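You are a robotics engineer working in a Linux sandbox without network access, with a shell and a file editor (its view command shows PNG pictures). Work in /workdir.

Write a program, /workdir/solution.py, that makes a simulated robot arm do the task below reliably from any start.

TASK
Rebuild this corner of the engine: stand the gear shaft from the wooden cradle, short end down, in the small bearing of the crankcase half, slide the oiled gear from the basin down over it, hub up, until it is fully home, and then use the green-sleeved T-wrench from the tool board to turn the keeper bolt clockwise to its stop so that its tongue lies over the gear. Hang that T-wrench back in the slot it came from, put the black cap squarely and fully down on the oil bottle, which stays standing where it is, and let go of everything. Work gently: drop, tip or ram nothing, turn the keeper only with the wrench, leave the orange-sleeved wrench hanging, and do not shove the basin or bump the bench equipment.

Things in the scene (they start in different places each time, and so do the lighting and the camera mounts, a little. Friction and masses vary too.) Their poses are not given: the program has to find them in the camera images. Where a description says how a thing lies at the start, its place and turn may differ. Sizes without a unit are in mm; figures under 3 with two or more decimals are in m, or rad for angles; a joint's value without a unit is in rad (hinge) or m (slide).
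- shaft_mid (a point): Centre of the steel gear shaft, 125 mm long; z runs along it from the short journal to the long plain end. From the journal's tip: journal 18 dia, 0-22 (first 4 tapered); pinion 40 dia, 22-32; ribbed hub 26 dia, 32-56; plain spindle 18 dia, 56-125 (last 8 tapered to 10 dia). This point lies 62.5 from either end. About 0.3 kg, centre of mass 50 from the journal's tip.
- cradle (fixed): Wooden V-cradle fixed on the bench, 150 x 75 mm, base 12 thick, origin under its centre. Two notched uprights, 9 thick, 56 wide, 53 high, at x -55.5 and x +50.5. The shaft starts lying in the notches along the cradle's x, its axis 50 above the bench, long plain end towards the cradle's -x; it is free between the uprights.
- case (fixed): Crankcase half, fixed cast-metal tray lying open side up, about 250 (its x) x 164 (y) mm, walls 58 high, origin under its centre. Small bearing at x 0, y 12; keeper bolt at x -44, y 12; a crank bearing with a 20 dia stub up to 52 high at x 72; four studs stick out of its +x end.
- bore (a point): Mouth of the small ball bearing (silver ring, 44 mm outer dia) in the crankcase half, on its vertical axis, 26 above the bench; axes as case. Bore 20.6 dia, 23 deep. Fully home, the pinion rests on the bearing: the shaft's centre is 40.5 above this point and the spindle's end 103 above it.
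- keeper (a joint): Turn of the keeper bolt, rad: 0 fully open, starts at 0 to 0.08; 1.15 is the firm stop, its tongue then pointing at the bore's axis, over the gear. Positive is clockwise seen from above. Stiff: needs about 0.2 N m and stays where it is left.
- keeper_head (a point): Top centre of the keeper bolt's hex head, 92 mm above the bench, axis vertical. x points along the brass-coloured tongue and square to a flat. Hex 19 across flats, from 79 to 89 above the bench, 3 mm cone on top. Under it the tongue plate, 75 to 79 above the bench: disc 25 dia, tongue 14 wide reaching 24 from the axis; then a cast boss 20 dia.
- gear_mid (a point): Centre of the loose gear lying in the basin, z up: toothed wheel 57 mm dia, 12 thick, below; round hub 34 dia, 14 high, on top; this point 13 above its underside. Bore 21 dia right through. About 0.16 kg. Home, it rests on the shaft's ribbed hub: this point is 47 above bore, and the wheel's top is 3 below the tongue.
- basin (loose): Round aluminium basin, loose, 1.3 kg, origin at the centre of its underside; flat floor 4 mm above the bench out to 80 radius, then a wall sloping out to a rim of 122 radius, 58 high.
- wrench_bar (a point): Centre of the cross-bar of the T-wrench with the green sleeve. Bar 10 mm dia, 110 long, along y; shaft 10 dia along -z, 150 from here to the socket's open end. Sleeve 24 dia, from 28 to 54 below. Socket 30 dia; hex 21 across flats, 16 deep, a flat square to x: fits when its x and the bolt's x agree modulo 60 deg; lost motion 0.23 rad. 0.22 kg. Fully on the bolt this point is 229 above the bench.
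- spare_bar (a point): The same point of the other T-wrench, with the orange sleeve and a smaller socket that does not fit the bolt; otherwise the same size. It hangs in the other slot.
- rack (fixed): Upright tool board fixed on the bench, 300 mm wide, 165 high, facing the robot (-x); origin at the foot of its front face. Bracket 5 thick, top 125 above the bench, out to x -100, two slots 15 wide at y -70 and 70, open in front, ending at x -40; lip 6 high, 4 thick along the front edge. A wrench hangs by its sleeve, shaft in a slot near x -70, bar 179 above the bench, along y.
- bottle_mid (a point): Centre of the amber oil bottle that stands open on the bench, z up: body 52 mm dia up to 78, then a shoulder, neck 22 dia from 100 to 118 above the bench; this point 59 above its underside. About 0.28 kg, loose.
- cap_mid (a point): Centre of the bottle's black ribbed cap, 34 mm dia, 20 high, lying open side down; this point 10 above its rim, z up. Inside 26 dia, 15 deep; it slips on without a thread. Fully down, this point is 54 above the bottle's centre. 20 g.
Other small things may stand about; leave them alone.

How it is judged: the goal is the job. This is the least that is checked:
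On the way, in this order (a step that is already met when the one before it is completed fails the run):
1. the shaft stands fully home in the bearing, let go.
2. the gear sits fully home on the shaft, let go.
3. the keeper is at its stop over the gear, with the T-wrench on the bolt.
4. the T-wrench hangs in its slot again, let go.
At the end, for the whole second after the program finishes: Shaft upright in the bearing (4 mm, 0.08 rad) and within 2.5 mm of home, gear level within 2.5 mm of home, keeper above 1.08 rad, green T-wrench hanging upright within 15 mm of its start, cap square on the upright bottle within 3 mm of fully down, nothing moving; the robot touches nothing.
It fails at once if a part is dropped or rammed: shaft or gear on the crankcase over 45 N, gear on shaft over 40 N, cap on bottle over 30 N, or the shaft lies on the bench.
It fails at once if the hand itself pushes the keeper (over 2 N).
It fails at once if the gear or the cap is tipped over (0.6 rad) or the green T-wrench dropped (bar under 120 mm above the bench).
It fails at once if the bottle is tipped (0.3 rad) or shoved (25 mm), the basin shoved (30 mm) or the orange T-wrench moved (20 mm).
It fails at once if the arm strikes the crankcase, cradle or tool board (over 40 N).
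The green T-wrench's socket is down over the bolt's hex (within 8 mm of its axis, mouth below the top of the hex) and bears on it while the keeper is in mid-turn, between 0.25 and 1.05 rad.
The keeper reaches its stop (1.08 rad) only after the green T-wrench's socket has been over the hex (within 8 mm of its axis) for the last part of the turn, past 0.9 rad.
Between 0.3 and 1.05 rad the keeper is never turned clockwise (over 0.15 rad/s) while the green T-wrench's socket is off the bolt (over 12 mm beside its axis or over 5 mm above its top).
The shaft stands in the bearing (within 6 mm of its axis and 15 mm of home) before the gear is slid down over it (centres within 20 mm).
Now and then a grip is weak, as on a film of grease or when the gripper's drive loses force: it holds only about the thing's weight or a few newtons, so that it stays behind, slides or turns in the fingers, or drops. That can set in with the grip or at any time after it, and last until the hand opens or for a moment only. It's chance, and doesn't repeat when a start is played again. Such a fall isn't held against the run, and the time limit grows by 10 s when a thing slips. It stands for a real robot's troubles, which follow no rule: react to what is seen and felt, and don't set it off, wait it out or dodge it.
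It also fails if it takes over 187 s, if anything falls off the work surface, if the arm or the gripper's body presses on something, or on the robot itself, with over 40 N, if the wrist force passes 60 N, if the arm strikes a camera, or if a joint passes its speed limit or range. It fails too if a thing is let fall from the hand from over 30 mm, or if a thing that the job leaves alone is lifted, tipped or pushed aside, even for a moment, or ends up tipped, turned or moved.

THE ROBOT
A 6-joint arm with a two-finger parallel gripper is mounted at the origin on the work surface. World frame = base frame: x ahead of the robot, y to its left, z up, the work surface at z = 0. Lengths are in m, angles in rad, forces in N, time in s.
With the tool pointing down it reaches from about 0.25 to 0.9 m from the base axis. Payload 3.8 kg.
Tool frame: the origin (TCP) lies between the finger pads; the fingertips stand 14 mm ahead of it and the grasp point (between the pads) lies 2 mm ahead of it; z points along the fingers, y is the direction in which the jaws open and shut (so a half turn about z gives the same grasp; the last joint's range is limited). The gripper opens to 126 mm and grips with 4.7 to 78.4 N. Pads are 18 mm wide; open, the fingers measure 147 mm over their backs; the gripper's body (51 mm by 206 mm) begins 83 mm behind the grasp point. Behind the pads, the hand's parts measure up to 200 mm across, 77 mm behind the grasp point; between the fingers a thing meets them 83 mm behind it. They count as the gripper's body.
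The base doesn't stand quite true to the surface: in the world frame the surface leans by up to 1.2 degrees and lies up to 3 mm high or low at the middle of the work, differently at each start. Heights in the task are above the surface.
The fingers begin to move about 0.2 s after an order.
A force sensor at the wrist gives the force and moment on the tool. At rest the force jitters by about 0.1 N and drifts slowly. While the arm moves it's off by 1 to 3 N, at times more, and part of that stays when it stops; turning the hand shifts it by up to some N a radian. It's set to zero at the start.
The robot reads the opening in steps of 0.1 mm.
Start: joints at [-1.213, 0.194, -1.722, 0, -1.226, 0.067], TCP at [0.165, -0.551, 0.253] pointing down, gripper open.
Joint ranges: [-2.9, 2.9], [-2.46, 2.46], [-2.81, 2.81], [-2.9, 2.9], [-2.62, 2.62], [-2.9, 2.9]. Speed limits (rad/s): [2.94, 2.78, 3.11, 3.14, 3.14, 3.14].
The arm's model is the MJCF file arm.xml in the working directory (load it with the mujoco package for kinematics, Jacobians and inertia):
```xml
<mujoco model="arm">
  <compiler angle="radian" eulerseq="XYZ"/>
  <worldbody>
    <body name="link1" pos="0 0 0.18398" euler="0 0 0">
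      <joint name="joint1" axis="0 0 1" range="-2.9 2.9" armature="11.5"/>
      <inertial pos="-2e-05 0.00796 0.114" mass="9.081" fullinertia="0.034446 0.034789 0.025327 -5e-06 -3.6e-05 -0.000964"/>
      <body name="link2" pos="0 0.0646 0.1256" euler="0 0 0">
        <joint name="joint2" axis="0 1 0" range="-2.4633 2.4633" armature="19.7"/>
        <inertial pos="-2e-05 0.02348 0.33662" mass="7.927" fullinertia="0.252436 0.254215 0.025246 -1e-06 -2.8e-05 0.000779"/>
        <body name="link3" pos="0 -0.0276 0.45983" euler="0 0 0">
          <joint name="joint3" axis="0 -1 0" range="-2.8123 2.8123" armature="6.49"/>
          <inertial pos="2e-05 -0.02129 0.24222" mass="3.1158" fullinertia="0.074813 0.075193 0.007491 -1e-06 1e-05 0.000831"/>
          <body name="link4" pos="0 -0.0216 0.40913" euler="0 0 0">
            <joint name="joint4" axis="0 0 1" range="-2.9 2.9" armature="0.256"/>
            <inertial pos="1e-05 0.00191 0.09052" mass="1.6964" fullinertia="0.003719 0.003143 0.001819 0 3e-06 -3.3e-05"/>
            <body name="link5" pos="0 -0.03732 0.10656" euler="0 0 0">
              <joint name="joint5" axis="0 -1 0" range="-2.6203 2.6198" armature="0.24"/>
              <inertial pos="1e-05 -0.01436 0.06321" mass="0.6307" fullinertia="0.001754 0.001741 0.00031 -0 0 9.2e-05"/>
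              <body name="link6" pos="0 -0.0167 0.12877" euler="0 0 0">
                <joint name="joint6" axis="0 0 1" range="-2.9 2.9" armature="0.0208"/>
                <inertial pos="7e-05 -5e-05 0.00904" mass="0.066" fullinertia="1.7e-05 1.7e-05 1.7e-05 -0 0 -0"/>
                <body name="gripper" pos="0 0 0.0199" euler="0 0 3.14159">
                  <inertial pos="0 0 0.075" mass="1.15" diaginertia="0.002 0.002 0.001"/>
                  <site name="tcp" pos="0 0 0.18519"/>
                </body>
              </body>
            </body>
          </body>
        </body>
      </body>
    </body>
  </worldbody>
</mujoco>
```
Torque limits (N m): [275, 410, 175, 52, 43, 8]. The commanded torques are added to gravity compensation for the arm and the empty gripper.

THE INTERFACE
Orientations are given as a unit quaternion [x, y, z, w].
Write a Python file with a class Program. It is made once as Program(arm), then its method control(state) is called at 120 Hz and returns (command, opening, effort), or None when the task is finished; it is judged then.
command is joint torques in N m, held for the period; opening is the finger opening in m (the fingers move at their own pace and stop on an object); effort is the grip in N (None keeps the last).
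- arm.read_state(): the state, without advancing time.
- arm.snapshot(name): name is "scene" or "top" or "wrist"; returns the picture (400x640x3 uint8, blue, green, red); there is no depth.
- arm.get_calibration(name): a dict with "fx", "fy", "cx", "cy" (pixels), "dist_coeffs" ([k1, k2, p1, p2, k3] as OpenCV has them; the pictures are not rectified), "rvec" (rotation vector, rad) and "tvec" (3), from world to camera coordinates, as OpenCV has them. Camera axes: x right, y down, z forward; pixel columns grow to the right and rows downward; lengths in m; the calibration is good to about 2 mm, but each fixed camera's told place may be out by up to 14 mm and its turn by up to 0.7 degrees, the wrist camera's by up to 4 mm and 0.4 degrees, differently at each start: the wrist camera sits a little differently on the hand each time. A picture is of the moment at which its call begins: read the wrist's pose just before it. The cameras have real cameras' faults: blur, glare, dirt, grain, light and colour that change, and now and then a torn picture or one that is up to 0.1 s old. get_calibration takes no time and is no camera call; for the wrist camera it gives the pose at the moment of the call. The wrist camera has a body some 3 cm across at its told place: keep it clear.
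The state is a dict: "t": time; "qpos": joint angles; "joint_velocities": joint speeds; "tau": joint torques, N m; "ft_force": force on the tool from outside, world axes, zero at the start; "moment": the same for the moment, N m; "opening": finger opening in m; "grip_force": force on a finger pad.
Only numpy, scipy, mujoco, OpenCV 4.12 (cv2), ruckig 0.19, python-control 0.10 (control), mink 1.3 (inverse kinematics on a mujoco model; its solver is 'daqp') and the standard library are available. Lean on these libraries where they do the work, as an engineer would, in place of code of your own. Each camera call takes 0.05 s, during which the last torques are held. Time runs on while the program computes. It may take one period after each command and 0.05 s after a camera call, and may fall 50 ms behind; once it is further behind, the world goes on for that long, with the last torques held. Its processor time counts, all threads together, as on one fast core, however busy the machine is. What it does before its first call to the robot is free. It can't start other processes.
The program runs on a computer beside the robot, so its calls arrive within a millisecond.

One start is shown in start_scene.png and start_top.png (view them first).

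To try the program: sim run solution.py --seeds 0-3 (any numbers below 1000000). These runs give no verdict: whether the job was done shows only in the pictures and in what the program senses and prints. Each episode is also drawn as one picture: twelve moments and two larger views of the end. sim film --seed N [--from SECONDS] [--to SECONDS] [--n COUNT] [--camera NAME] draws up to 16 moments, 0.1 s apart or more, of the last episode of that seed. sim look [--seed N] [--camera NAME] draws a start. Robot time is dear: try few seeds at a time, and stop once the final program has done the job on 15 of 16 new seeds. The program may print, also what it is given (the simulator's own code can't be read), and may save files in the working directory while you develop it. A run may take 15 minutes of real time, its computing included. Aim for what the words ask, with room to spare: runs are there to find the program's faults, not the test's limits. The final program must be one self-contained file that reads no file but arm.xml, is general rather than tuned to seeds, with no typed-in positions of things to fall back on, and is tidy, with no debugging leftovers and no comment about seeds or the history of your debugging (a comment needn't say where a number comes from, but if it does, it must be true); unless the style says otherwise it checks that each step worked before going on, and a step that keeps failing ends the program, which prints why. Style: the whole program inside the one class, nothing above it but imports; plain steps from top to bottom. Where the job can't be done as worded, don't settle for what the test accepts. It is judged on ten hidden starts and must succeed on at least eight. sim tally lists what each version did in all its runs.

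```bash
cd /workdir; ls -la; cat arm.xml; sim --help; nproc; python -V
```

View /workdir/start_scene.png

View /workdir/start_top.png

```text
total 744
drwxr-xr-x  3 agent agent   4096 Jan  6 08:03 .
drwxr-xr-x 23 root  root    4096 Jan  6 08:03 ..
-rw-r--r--  1 agent agent   2088 Jan  1  1970 arm.xml
drwxr-xr-x  2 agent agent   4096 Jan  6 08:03 pics
-rw-r--r--  1 agent agent 399113 Jan  1  1970 start_scene.png
-rw-r--r--  1 agent agent 343164 Jan  1  1970 start_top.png
<mujoco model="arm">
  <compiler angle="radian" eulerseq="XYZ"/>
  <worldbody>
    <body name="link1" pos="0 0 0.18398" euler="0 0 0">
      <joint name="joint1" axis="0 0 1" range="-2.9 2.9" armature="11.5"/>
      <inertial pos="-2e-05 0.00796 0.114" mass="9.081" fullinertia="0.034446 0.034789 0.025327 -5e-06 -3.6e-05 -0.000964"/>
      <body name="link2" pos="0 0.0646 0.1256" euler="0 0 0">
        <joint name="joint2" axis="0 1 0" range="-2.4633 2.4633" armature="19.7"/>
        <inertial pos="-2e-05 0.02348 0.33662" mass="7.927" fullinertia="0.252436 0.254215 0.025246 -1e-06 -2.8e-05 0.000779"/>
        <body name="link3" pos="0 -0.0276 0.45983" euler="0 0 0">
          <joint name="joint3" axis="0 -1 0" range="-2.8123 2.8123" armature="6.49"/>
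          <inertial pos="2e-05 -0.02129 0.24222" mass="3.1158" fullinertia="0.074813 0.075193 0.007491 -1e-06 1e-05 0.000831"/>
          <body name="link4" pos="0 -0.0216 0.40913" euler="0 0 0">
            <joint name="joint4" axis="0 0 1" range="-2.9 2.9" armature="0.256"/>
            <inertial pos="1e-05 0.00191 0.09052" mass="1.6964" fullinertia="0.003719 0.003143 0.001819 0 3e-06 -3.3e-05"/>
            <body name="link5" pos="0 -0.03732 0.10656" euler="0 0 0">
              <joint name="joint5" axis="0 -1 0" range="-2.6203 2.6198" armature="0.24"/>
              <inertial pos="1e-05 -0.01436 0.06321" mass="0.6307" fullinertia="0.001754 0.001741 0.00031 -0 0 9.2e-05"/>
              <body name="link6" pos="0 -0.0167 0.12877" euler="0 0 0">
                <joint name="joint6" axis="0 0 1" range="-2.9 2.9" armature="0.0208"/>
                <inertial pos="7e-05 -5e-05 0.00904" mass="0.066" fullinertia="1.7e-05 1.7e-05 1.7e-05 -0 0 -0"/>
                <body name="gripper" pos="0 0 0.0199" euler="0 0 3.14159">
                  <inertial pos="0 0 0.075" mass="1.15" diaginertia="0.002 0.002 0.001"/>
                  <site name="tcp" pos="0 0 0.18519"/>
                </body>
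              </body>
            </body>
          </body>
        </body>
      </body>
    </body>
  </worldbody>
</mujoco>usage: sim [-h] {run,look,film,tally} ...

positional arguments:
  {run,look,film,tally}

options:
  -h, --help            show this help message and exit
4
Python 3.13.15
```

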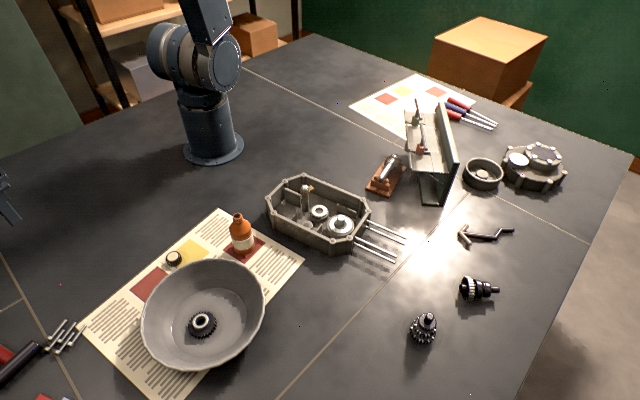

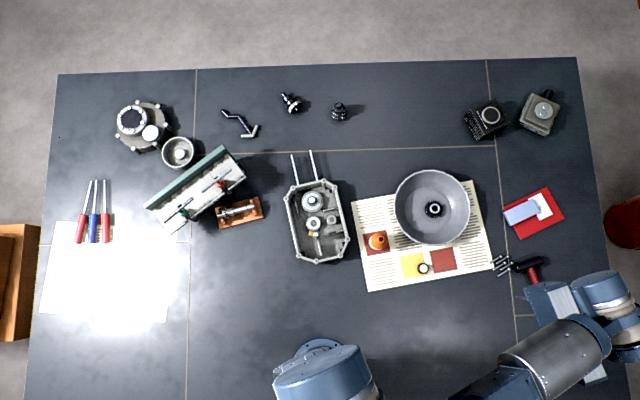

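```bash
cd /workdir; for c in run look film tally; do sim $c --help; done; time sim look --seed 1; ls pics; pip list 2>/dev/null
```

```text
usage: sim run [-h] [--seeds SEEDS] [--film] program

positional arguments:
  program

options:
  -h, --help     show this help message and exit
  --seeds SEEDS
  --film
usage: sim look [-h] [--seed SEED] [--camera CAMERA]

options:
  -h, --help       show this help message and exit
  --seed SEED
  --camera CAMERA
usage: sim film [-h] [--seed SEED] [--from START] [--to STOP] [--n N]
                [--camera CAMERA]

options:
  -h, --help       show this help message and exit
  --seed SEED
  --from START
  --to STOP
  --n N
  --camera CAMERA
usage: sim tally [-h] [program]

positional arguments:
  program

options:
  -h, --help  show this help message and exit
picture: /workdir/pics/look_1.png
look_1.png

real	0m4.881s
user	0m0.042s
sys	0m0.004s
```

```bash
cd /workdir; for s in 2 3 4 5 6 7 8; do sim look --seed $s; done; sim look --seed 1 --camera wrist; ls pics; python -c "
import cv2,glob
for f in sorted(glob.glob('pics/*')): print(f,cv2.imread(f).shape)"
```

View /workdir/pics/look_2.png

```text
picture: /workdir/pics/look_2.png
picture: /workdir/pics/look_3.png
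picture: /workdir/pics/look_4.png
picture: /workdir/pics/look_5.png
picture: /workdir/pics/look_6.png
picture: /workdir/pics/look_7.png
picture: /workdir/pics/look_8.png
picture: /workdir/pics/look_9.png
look_1.png
look_2.png
look_3.png
look_4.png
look_5.png
look_6.png
look_7.png
look_8.png
look_9.png
pics/look_1.png (400, 640, 3)
pics/look_2.png (400, 640, 3)
pics/look_3.png (400, 640, 3)
pics/look_4.png (400, 640, 3)
pics/look_5.png (400, 640, 3)
pics/look_6.png (400, 640, 3)
pics/look_7.png (400, 640, 3)
pics/look_8.png (400, 640, 3)
pics/look_9.png (400, 640, 3)
```

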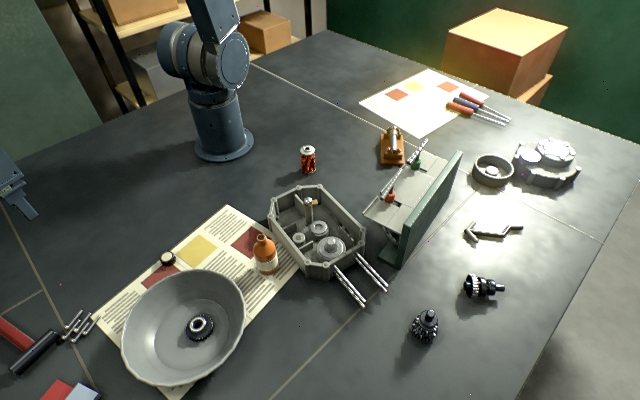

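```bash
cd /workdir; mkdir -p dev data; cat > dev/cap0.py <<'E'
import numpy as np, pickle, time, os
class Program:
    def __init__(s, arm):
        s.arm=arm
    def control(s, st):
        d={'st':st}
        for n in ['top','scene','wrist']:
            d[n]=(s.arm.snapshot(n), s.arm.get_calibration(n))
        i=len([f for f in os.listdir('/workdir/data') if f.startswith('c0_')])
        pickle.dump(d,open('/workdir/data/c0_%d.pkl'%time.time_ns(),'wb'))
        print(st); print({n:d[n][1] for n in ['top','scene','wrist']})
        return None
E
time sim run dev/cap0.py --seeds 0-1; ls data pics
```

```text
seed 0: ran (1.45 s)
  peaks (forces smoothed over 0.04 s; joint_speed as a share of its limit): {'wrist_N': 0.04, 'joint_speed': 0.0}
  printed:
    {'t': 0.0, 'qpos': array([-1.21280106e+00,  1.94203506e-01, -1.72380067e+00,  7.79237902e-05,
           -1.22570271e+00,  6.71874418e-02]), 'joint_velocities': array([ 0.00190522, -0.00110168, -0.00384689, -0.00159417, -0.00317687,
           -0.00012683]), 'tau': array([-1.55357706e-01, -3.37582033e+01,  2.35257332e+01, -9.32601106e-01,
            1.76188758e-02,  1.69612803e-02]), 'ft_force': array([0., 0., 0.]), 'moment': array([-7.36902136e-05, -1.03684485e-03,  6.27198231e-04]), 'grip_force': 0.0, 'opening': 0.126208}
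    {'top': {'fx': 390.7, 'fy': 390.15, 'cx': 324.14, 'cy': 202.49, 'dist_coeffs': array([-0.05513,  0.06234, -0.00062,  0.00087, -0.02063]), 'rvec': array([ 2.11857673, -2.14803901,  0.16263249]), 'tvec': array([-0.01968031,  0.52238495,  1.22863427])}, 'scene': {'fx': 360.09444444444443, 'fy': 359.6388888888889, 'cx': 323.3777777777778, 'cy': 199.73888888888888, 'dist_coeffs': array([-0.0562 ,  0.06441,  0.0006 ,  0.00081, -0.02084]), 'rvec': array([ 2.21650938,  0.89942985, -0.35627116]), 'tvec': array([-0.34472099, -0.16029084,  1.216771  ])}, 'wrist': {'fx': 361.1888888888889, 'fy': 362.1333333333334, 'cx': 319.5, 'cy': 199.5, 'dist_coeffs': array([-0.04536,  0.055  ,  0.     ,  0.     ,  0.     ]), 'rvec': array([-0.44701887,  3.05421505,  0.3565944 ]), 'tvec': array([-0.02053924,  0.52916426,  0.55276478])}}
seed 1: ran (1.45 s)
  peaks (forces smoothed over 0.04 s; joint_speed as a share of its limit): {'wrist_N': 0.06, 'joint_speed': 0.0}
  printed:
    {'t': 0.0, 'qpos': array([-1.21280913e+00,  1.94213601e-01, -1.72380637e+00,  6.74140844e-05,
           -1.22569891e+00,  6.72030075e-02]), 'joint_velocities': array([-0.00071525,  0.00074565, -0.0032884 , -0.00017672,  0.00411824,
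            0.00318216]), 'tau': array([  0.56807964, -34.05998662,  23.48299233,  -0.87028422,
             0.04739422,   0.03948616]), 'ft_force': array([0., 0., 0.]), 'moment': array([0.01201762, 0.00801129, 0.00452837]), 'grip_force': 0.0, 'opening': 0.126208}
    {'top': {'fx': 390.7, 'fy': 390.15, 'cx': 324.14, 'cy': 202.49, 'dist_coeffs': array([-0.05513,  0.06234, -0.00062,  0.00087, -0.02063]), 'rvec': array([ 2.11640296, -2.16002965,  0.15784039]), 'tvec': array([0.0094449 , 0.50938068, 1.24813255])}, 'scene': {'fx': 360.09444444444443, 'fy': 359.6388888888889, 'cx': 323.3777777777778, 'cy': 199.73888888888888, 'dist_coeffs': array([-0.0562 ,  0.06441,  0.0006 ,  0.00081, -0.02084]), 'rvec': array([ 2.18800681,  0.85422428, -0.37652265]), 'tvec': array([-0.36223939, -0.14771609,  1.20012127])}, 'wrist': {'fx': 361.1888888888889, 'fy': 362.1333333333334, 'cx': 319.5, 'cy': 199.5, 'dist_coeffs': array([-0.04536,  0.055  ,  0.     ,  0.     ,  0.     ]), 'rvec': array([-0.44699923,  3.0542151 ,  0.35659296]), 'tvec': array([-0.02054056,  0.52916655,  0.55276458])}}
2 run
data:
c0_1799222679757149388.pkl
c0_1799222682534140988.pkl

pics:
look_1.png
look_2.png
look_3.png
look_4.png
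look_5.png
look_6.png
look_7.png
look_8.png
look_9.png

real	0m8.274s
user	0m0.029s
sys	0m0.058s
```

```bash
cd /workdir; mkdir -p old; mv pics/* old/; for s in 1 2 3 4 5 6 7 8 9 10 11 12; do sim look --seed $s --camera top; done >/dev/null; python -c "
import cv2,glob,numpy as np
fs=sorted(glob.glob('pics/look*'),key=lambda f:int(f.split('_')[1][:-4]))
I=[cv2.imread(f)[60:340,80:560] for f in fs]
cv2.imwrite('m.png',np.vstack([np.hstack(I[i:i+3]) for i in range(0,12,3)]))
"
python - <<'E'
import pickle,glob,mujoco,numpy as np,cv2
np.set_printoptions(precision=4,suppress=True)
m=mujoco.MjModel.from_xml_path('arm.xml');d=mujoco.MjData(m)
for f in sorted(glob.glob('data/c0*')):
    D=pickle.load(open(f,'rb'));d.qpos[:]=D['st']['qpos'];mujoco.mj_forward(m,d)
    p=d.site_xpos[0];R=d.site_xmat[0].reshape(3,3);print(p,R)
    for n in ['top','scene','wrist']:
        c=D[n][1];Rc=cv2.Rodrigues(c['rvec'])[0];pc=-Rc.T@c['tvec'];print(n,pc)
    print(R.T@(pc-p),R.T@Rc.T)
    cv2.imwrite('w.png',D['wrist'][0])
E
```

View /workdir/m.png

View /workdir/w.png

```text
[ 0.1646 -0.5501  0.2514] [[ 0.2867 -0.958  -0.0007]
 [-0.958  -0.2867  0.002 ]
 [-0.0021  0.0001 -1.    ]]
top [ 0.312  -0.0074  1.3115]
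scene [ 0.9328 -0.4734  0.7065]
wrist [ 0.1647 -0.6212  0.4159]
[ 0.0677  0.0203 -0.1647] [[-0.     -0.9736 -0.2284]
 [ 1.     -0.0002  0.0006]
 [-0.0006 -0.2284  0.9736]]
[ 0.1646 -0.5501  0.2514] [[ 0.2867 -0.958  -0.0007]
 [-0.958  -0.2867  0.002 ]
 [-0.0021  0.0001 -1.    ]]
top [ 0.3182 -0.0368  1.2962]
scene [ 0.9151 -0.4635  0.7569]
wrist [ 0.1647 -0.6212  0.4159]
[ 0.0677  0.0203 -0.1647] [[-0.     -0.9736 -0.2284]
 [ 1.     -0.0002  0.0006]
 [-0.0006 -0.2284  0.9736]]
```

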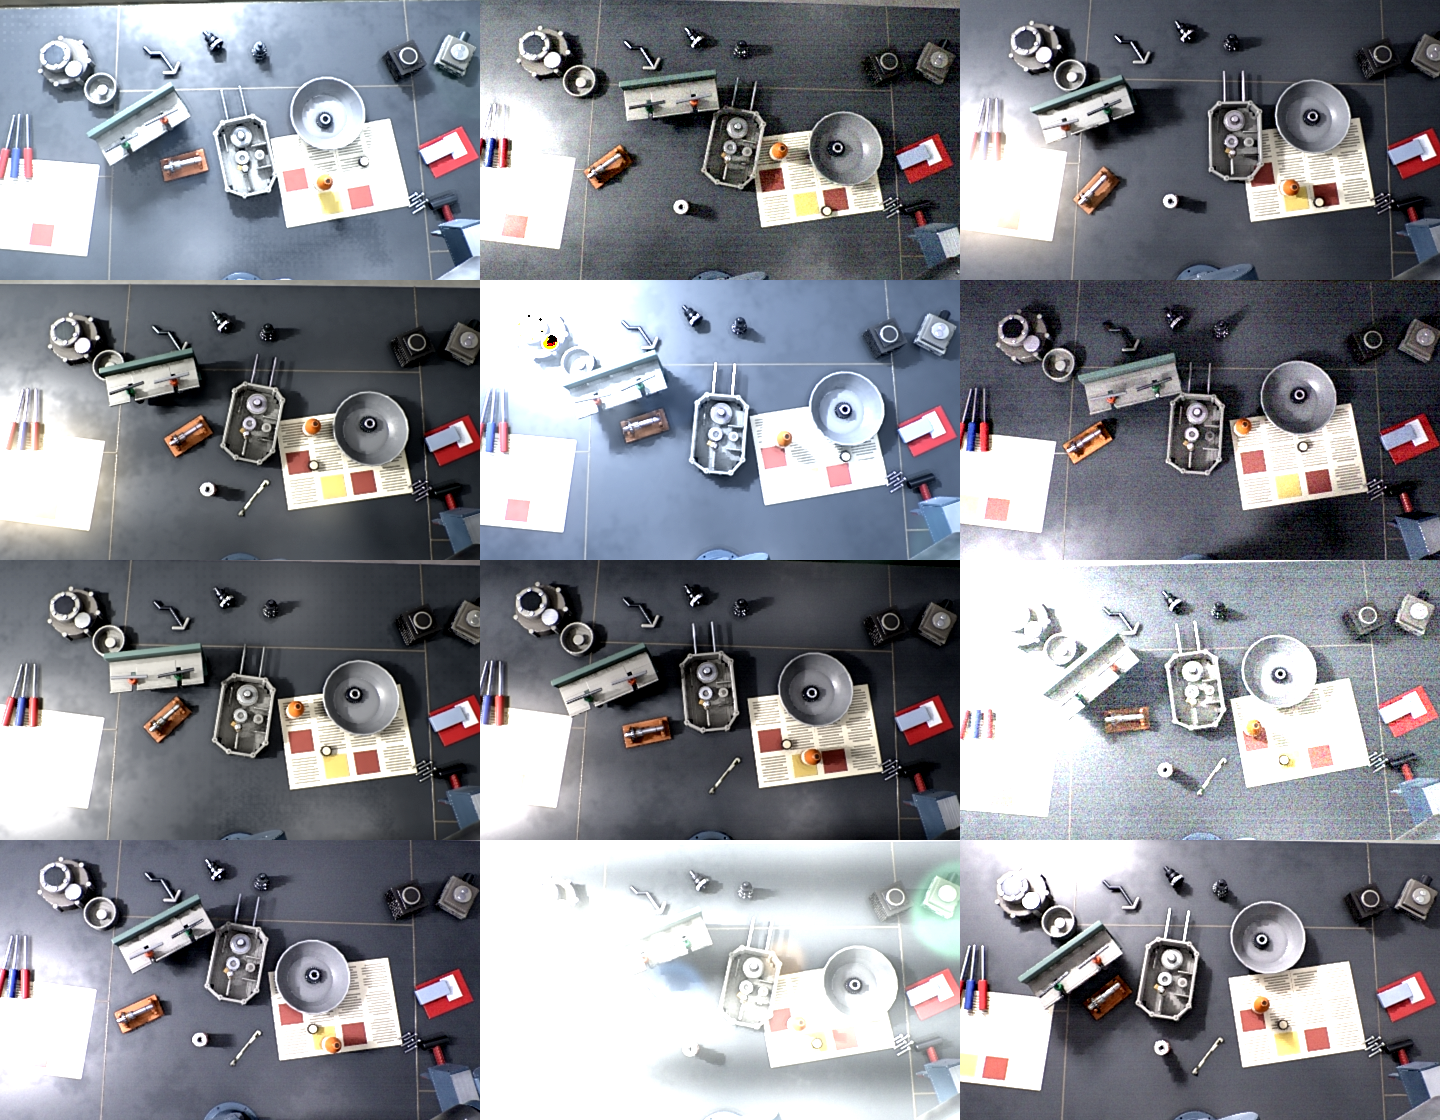

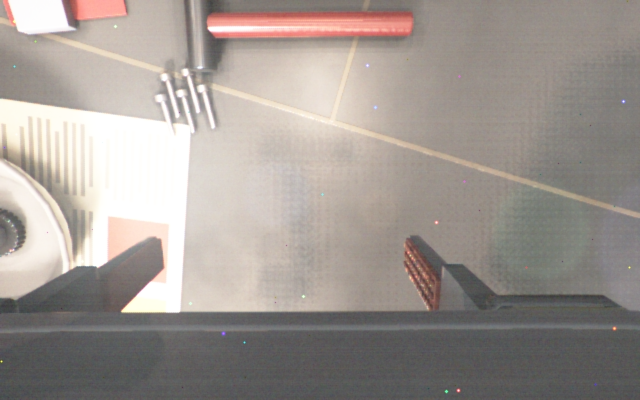

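```bash
cd /workdir; cat > dev/cap1.py <<'E'
import numpy as np, pickle, time, os, mujoco, mink, cv2, ruckig
from scipy.spatial.transform import Rotation as Rot
class Program:
    DT=1/120
    def __init__(s, arm):
        s.arm=arm
        s.m=mujoco.MjModel.from_xml_path('arm.xml'); s.d=mujoco.MjData(s.m)
        s.cfg=mink.Configuration(s.m); s.task=mink.FrameTask('tcp','site',1.0,1.0)
        s.gen=None; s.log=[]; s.pics=[]; s.opening=0.126; s.effort=30; s.I=np.zeros(6); s.M=np.zeros((6,6))
    def fk(s,q):
        s.d.qpos[:]=q; mujoco.mj_kinematics(s.m,s.d)
        return s.d.site_xpos[0].copy(), s.d.site_xmat[0].reshape(3,3).copy()
    def ik(s,p,R,q,n=2):
        s.cfg.update(q); s.task.set_target(mink.SE3.from_rotation_and_translation(mink.SO3.from_matrix(R),p))
        for _ in range(n):
            s.cfg.integrate_inplace(mink.solve_ik(s.cfg,[s.task],1.0,'daqp',1e-9),1.0)
        return s.cfg.q.copy()
    def down(s,yaw): return Rot.from_euler('z',yaw).as_matrix()@np.diag([1.,-1,-1])
    def move(s,p,R,v=0.5,w=1.5):
        p0,R0=s.p,s.R; rv=Rot.from_matrix(R@R0.T).as_rotvec(); p=np.array(p,float)
        k=1/max(np.linalg.norm(p-p0)/v,np.linalg.norm(rv)/w,1e-3)
        i=ruckig.InputParameter(1); i.current_position=[0];i.target_position=[1];i.max_velocity=[k];i.max_acceleration=[3*k];i.max_jerk=[15*k]
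        tr=ruckig.Trajectory(1); ruckig.Ruckig(1).calculate(i,tr); t0=s.st['t']
        while True:
            t=min(s.st['t']-t0+s.DT,tr.duration); u=tr.at_time(t)[0][0]
            s.p=p0+u*(p-p0); s.R=Rot.from_rotvec(u*rv).as_matrix()@R0
            yield
            if t>=tr.duration: return
    def wait(s,T):
        t0=s.st['t']
        while s.st['t']<t0+T: yield
    def snap(s,n='wrist'):
        st=s.arm.read_state(); c=s.arm.get_calibration(n); s.pics.append((n,st,c,s.arm.snapshot(n))); yield
    def job(s):
        yield from s.snap('top'); yield from s.snap('scene')
        for y in (-0.3,0,0.3):
            yield from s.move([0.53,y,0.39],s.down(0)); yield from s.wait(0.5); yield from s.snap(); yield from s.wait(.1)
        for p,yaw in (([0.5,0.3,0.25],0.4),([0.5,0.0,0.25],0),([0.5,0,0.14],0),([0.5,0,0.14],1.5),([0.5,0,0.14],-1.5),([0.55,-0.28,0.16],-.5),([0.4,-0.22,0.16],-.5)):
            yield from s.move(p,s.down(yaw)); yield from s.wait(0.5); yield from s.snap(); yield from s.wait(.1)
        s.opening=0.0; yield from s.wait(2); yield from s.snap()
        s.opening=0.126; yield from s.wait(2)
    def control(s, st):
        s.st=st; t0=time.process_time()
        if s.gen is None:
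            s.q=st['qpos'].copy(); s.p,s.R=s.fk(s.q); s.qd=np.zeros(6); s.gen=s.job(); s.t=st['t']-s.DT
        try: next(s.gen)
        except StopIteration:
            pickle.dump((s.log,s.pics),open('/workdir/data/c1_%d.pkl'%time.time_ns(),'wb')); return None
        st=s.arm.read_state(); dt=max(st['t']-s.t,s.DT); s.t=st['t']
        q=s.ik(s.p,s.R,s.q,1); qd=(q-s.q)/dt; qdd=(qd-s.qd)/dt
        e=s.q-st['qpos']; ed=(qd+s.qd)/2-st['joint_velocities']; qr=s.q; s.q,s.qd=q,qd
        s.d.qpos[:]=st['qpos']; s.d.qvel[:]=qd; s.m.opt.gravity[:]=0; mujoco.mj_forward(s.m,s.d); mujoco.mj_fullM(s.m,s.M,s.d.qM)
        w=np.array([22,22,25,30,30,35.]); s.I+=e*s.DT*w**3/6
        tau=s.M@(qdd+w*w*e+1.6*w*ed+s.I)+s.d.qfrc_bias
        s.log.append(np.r_[st['t'],qr,st['qpos'],qd,st['joint_velocities'],tau,st['tau'],st['ft_force'],st['moment'],st['opening'],st['grip_force'],time.process_time()-t0])
        return tau,s.opening,s.effort
E
time sim run dev/cap1.py --seeds 1; ls data pics
```

```text
seed 1: stopped at 0.05 s: the program stopped with an error, or used up its computing time (0.05 s)
  peaks (forces smoothed over 0.04 s; joint_speed as a share of its limit): {'wrist_N': 0.05, 'joint_speed': 0.0}
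  printed:
    Traceback (most recent call last):
      File "/workdir/dev/cap1.py", line 52, in control
        s.d.qpos[:]=st['qpos']; s.d.qvel[:]=qd; s.m.opt.gravity[:]=0; mujoco.mj_forward(s.m,s.d); mujoco.mj_fullM(s.m,s.M,s.d.qM)
                                                                                                  ~~~~~~~~~~~~~~~^^^^^^^^^^^^^^^^
    TypeError: mj_fullM(): incompatible function arguments. The following argument types are supported:
        1. (m: mujoco._structs.MjModel, d: mujoco._structs.MjData, dst: typing.Annotated[numpy.typing.NDArray[numpy.float64], "[m, n]", "flags.writeable", "flags.c_contiguous"]) -> None
    
    Invoked with: <mujoco._structs.MjModel object at 0x7f6acbb190b0>, array([[0., 0., 0., 0., 0., 0.],
           [0., 0., 0., 0., 0., 0.],
           [0., 0., 0., 0., 0., 0.],
           [0., 0., 0., 0., 0., 0.],
           [0., 0., 0., 0., 0., 0.],
           [0., 0., 0., 0., 0., 0.]]), array([ 1.31786988e+01,  2.29734919e+01, -2.48995568e-01,  7.83763410e+00,
           -1.03034834e+00,  1.53154020e-02,  3.20840861e-01, -5.46154902e-02,
            4.79555986e-02,  1.62817623e-01,  3.05063919e-01, -5.59433364e-03,
            1.18472793e-01,  1.97308583e-02,  1.18153238e-02,  2.18170005e-02,
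           -4.10996349e-07,  3.44714330e-04, -9.98854218e-07, -3.47271323e-07,
           -1.01434325e-03])
1 run
data:
c0_1799222679757149388.pkl
c0_1799222682534140988.pkl

pics:
look_10.png
look_11.png
look_12.png
look_13.png
look_14.png
look_15.png
look_16.png
look_17.png
look_18.png
look_19.png
look_20.png
look_21.png

real	0m1.367s
user	0m0.041s
sys	0m0.008s
```

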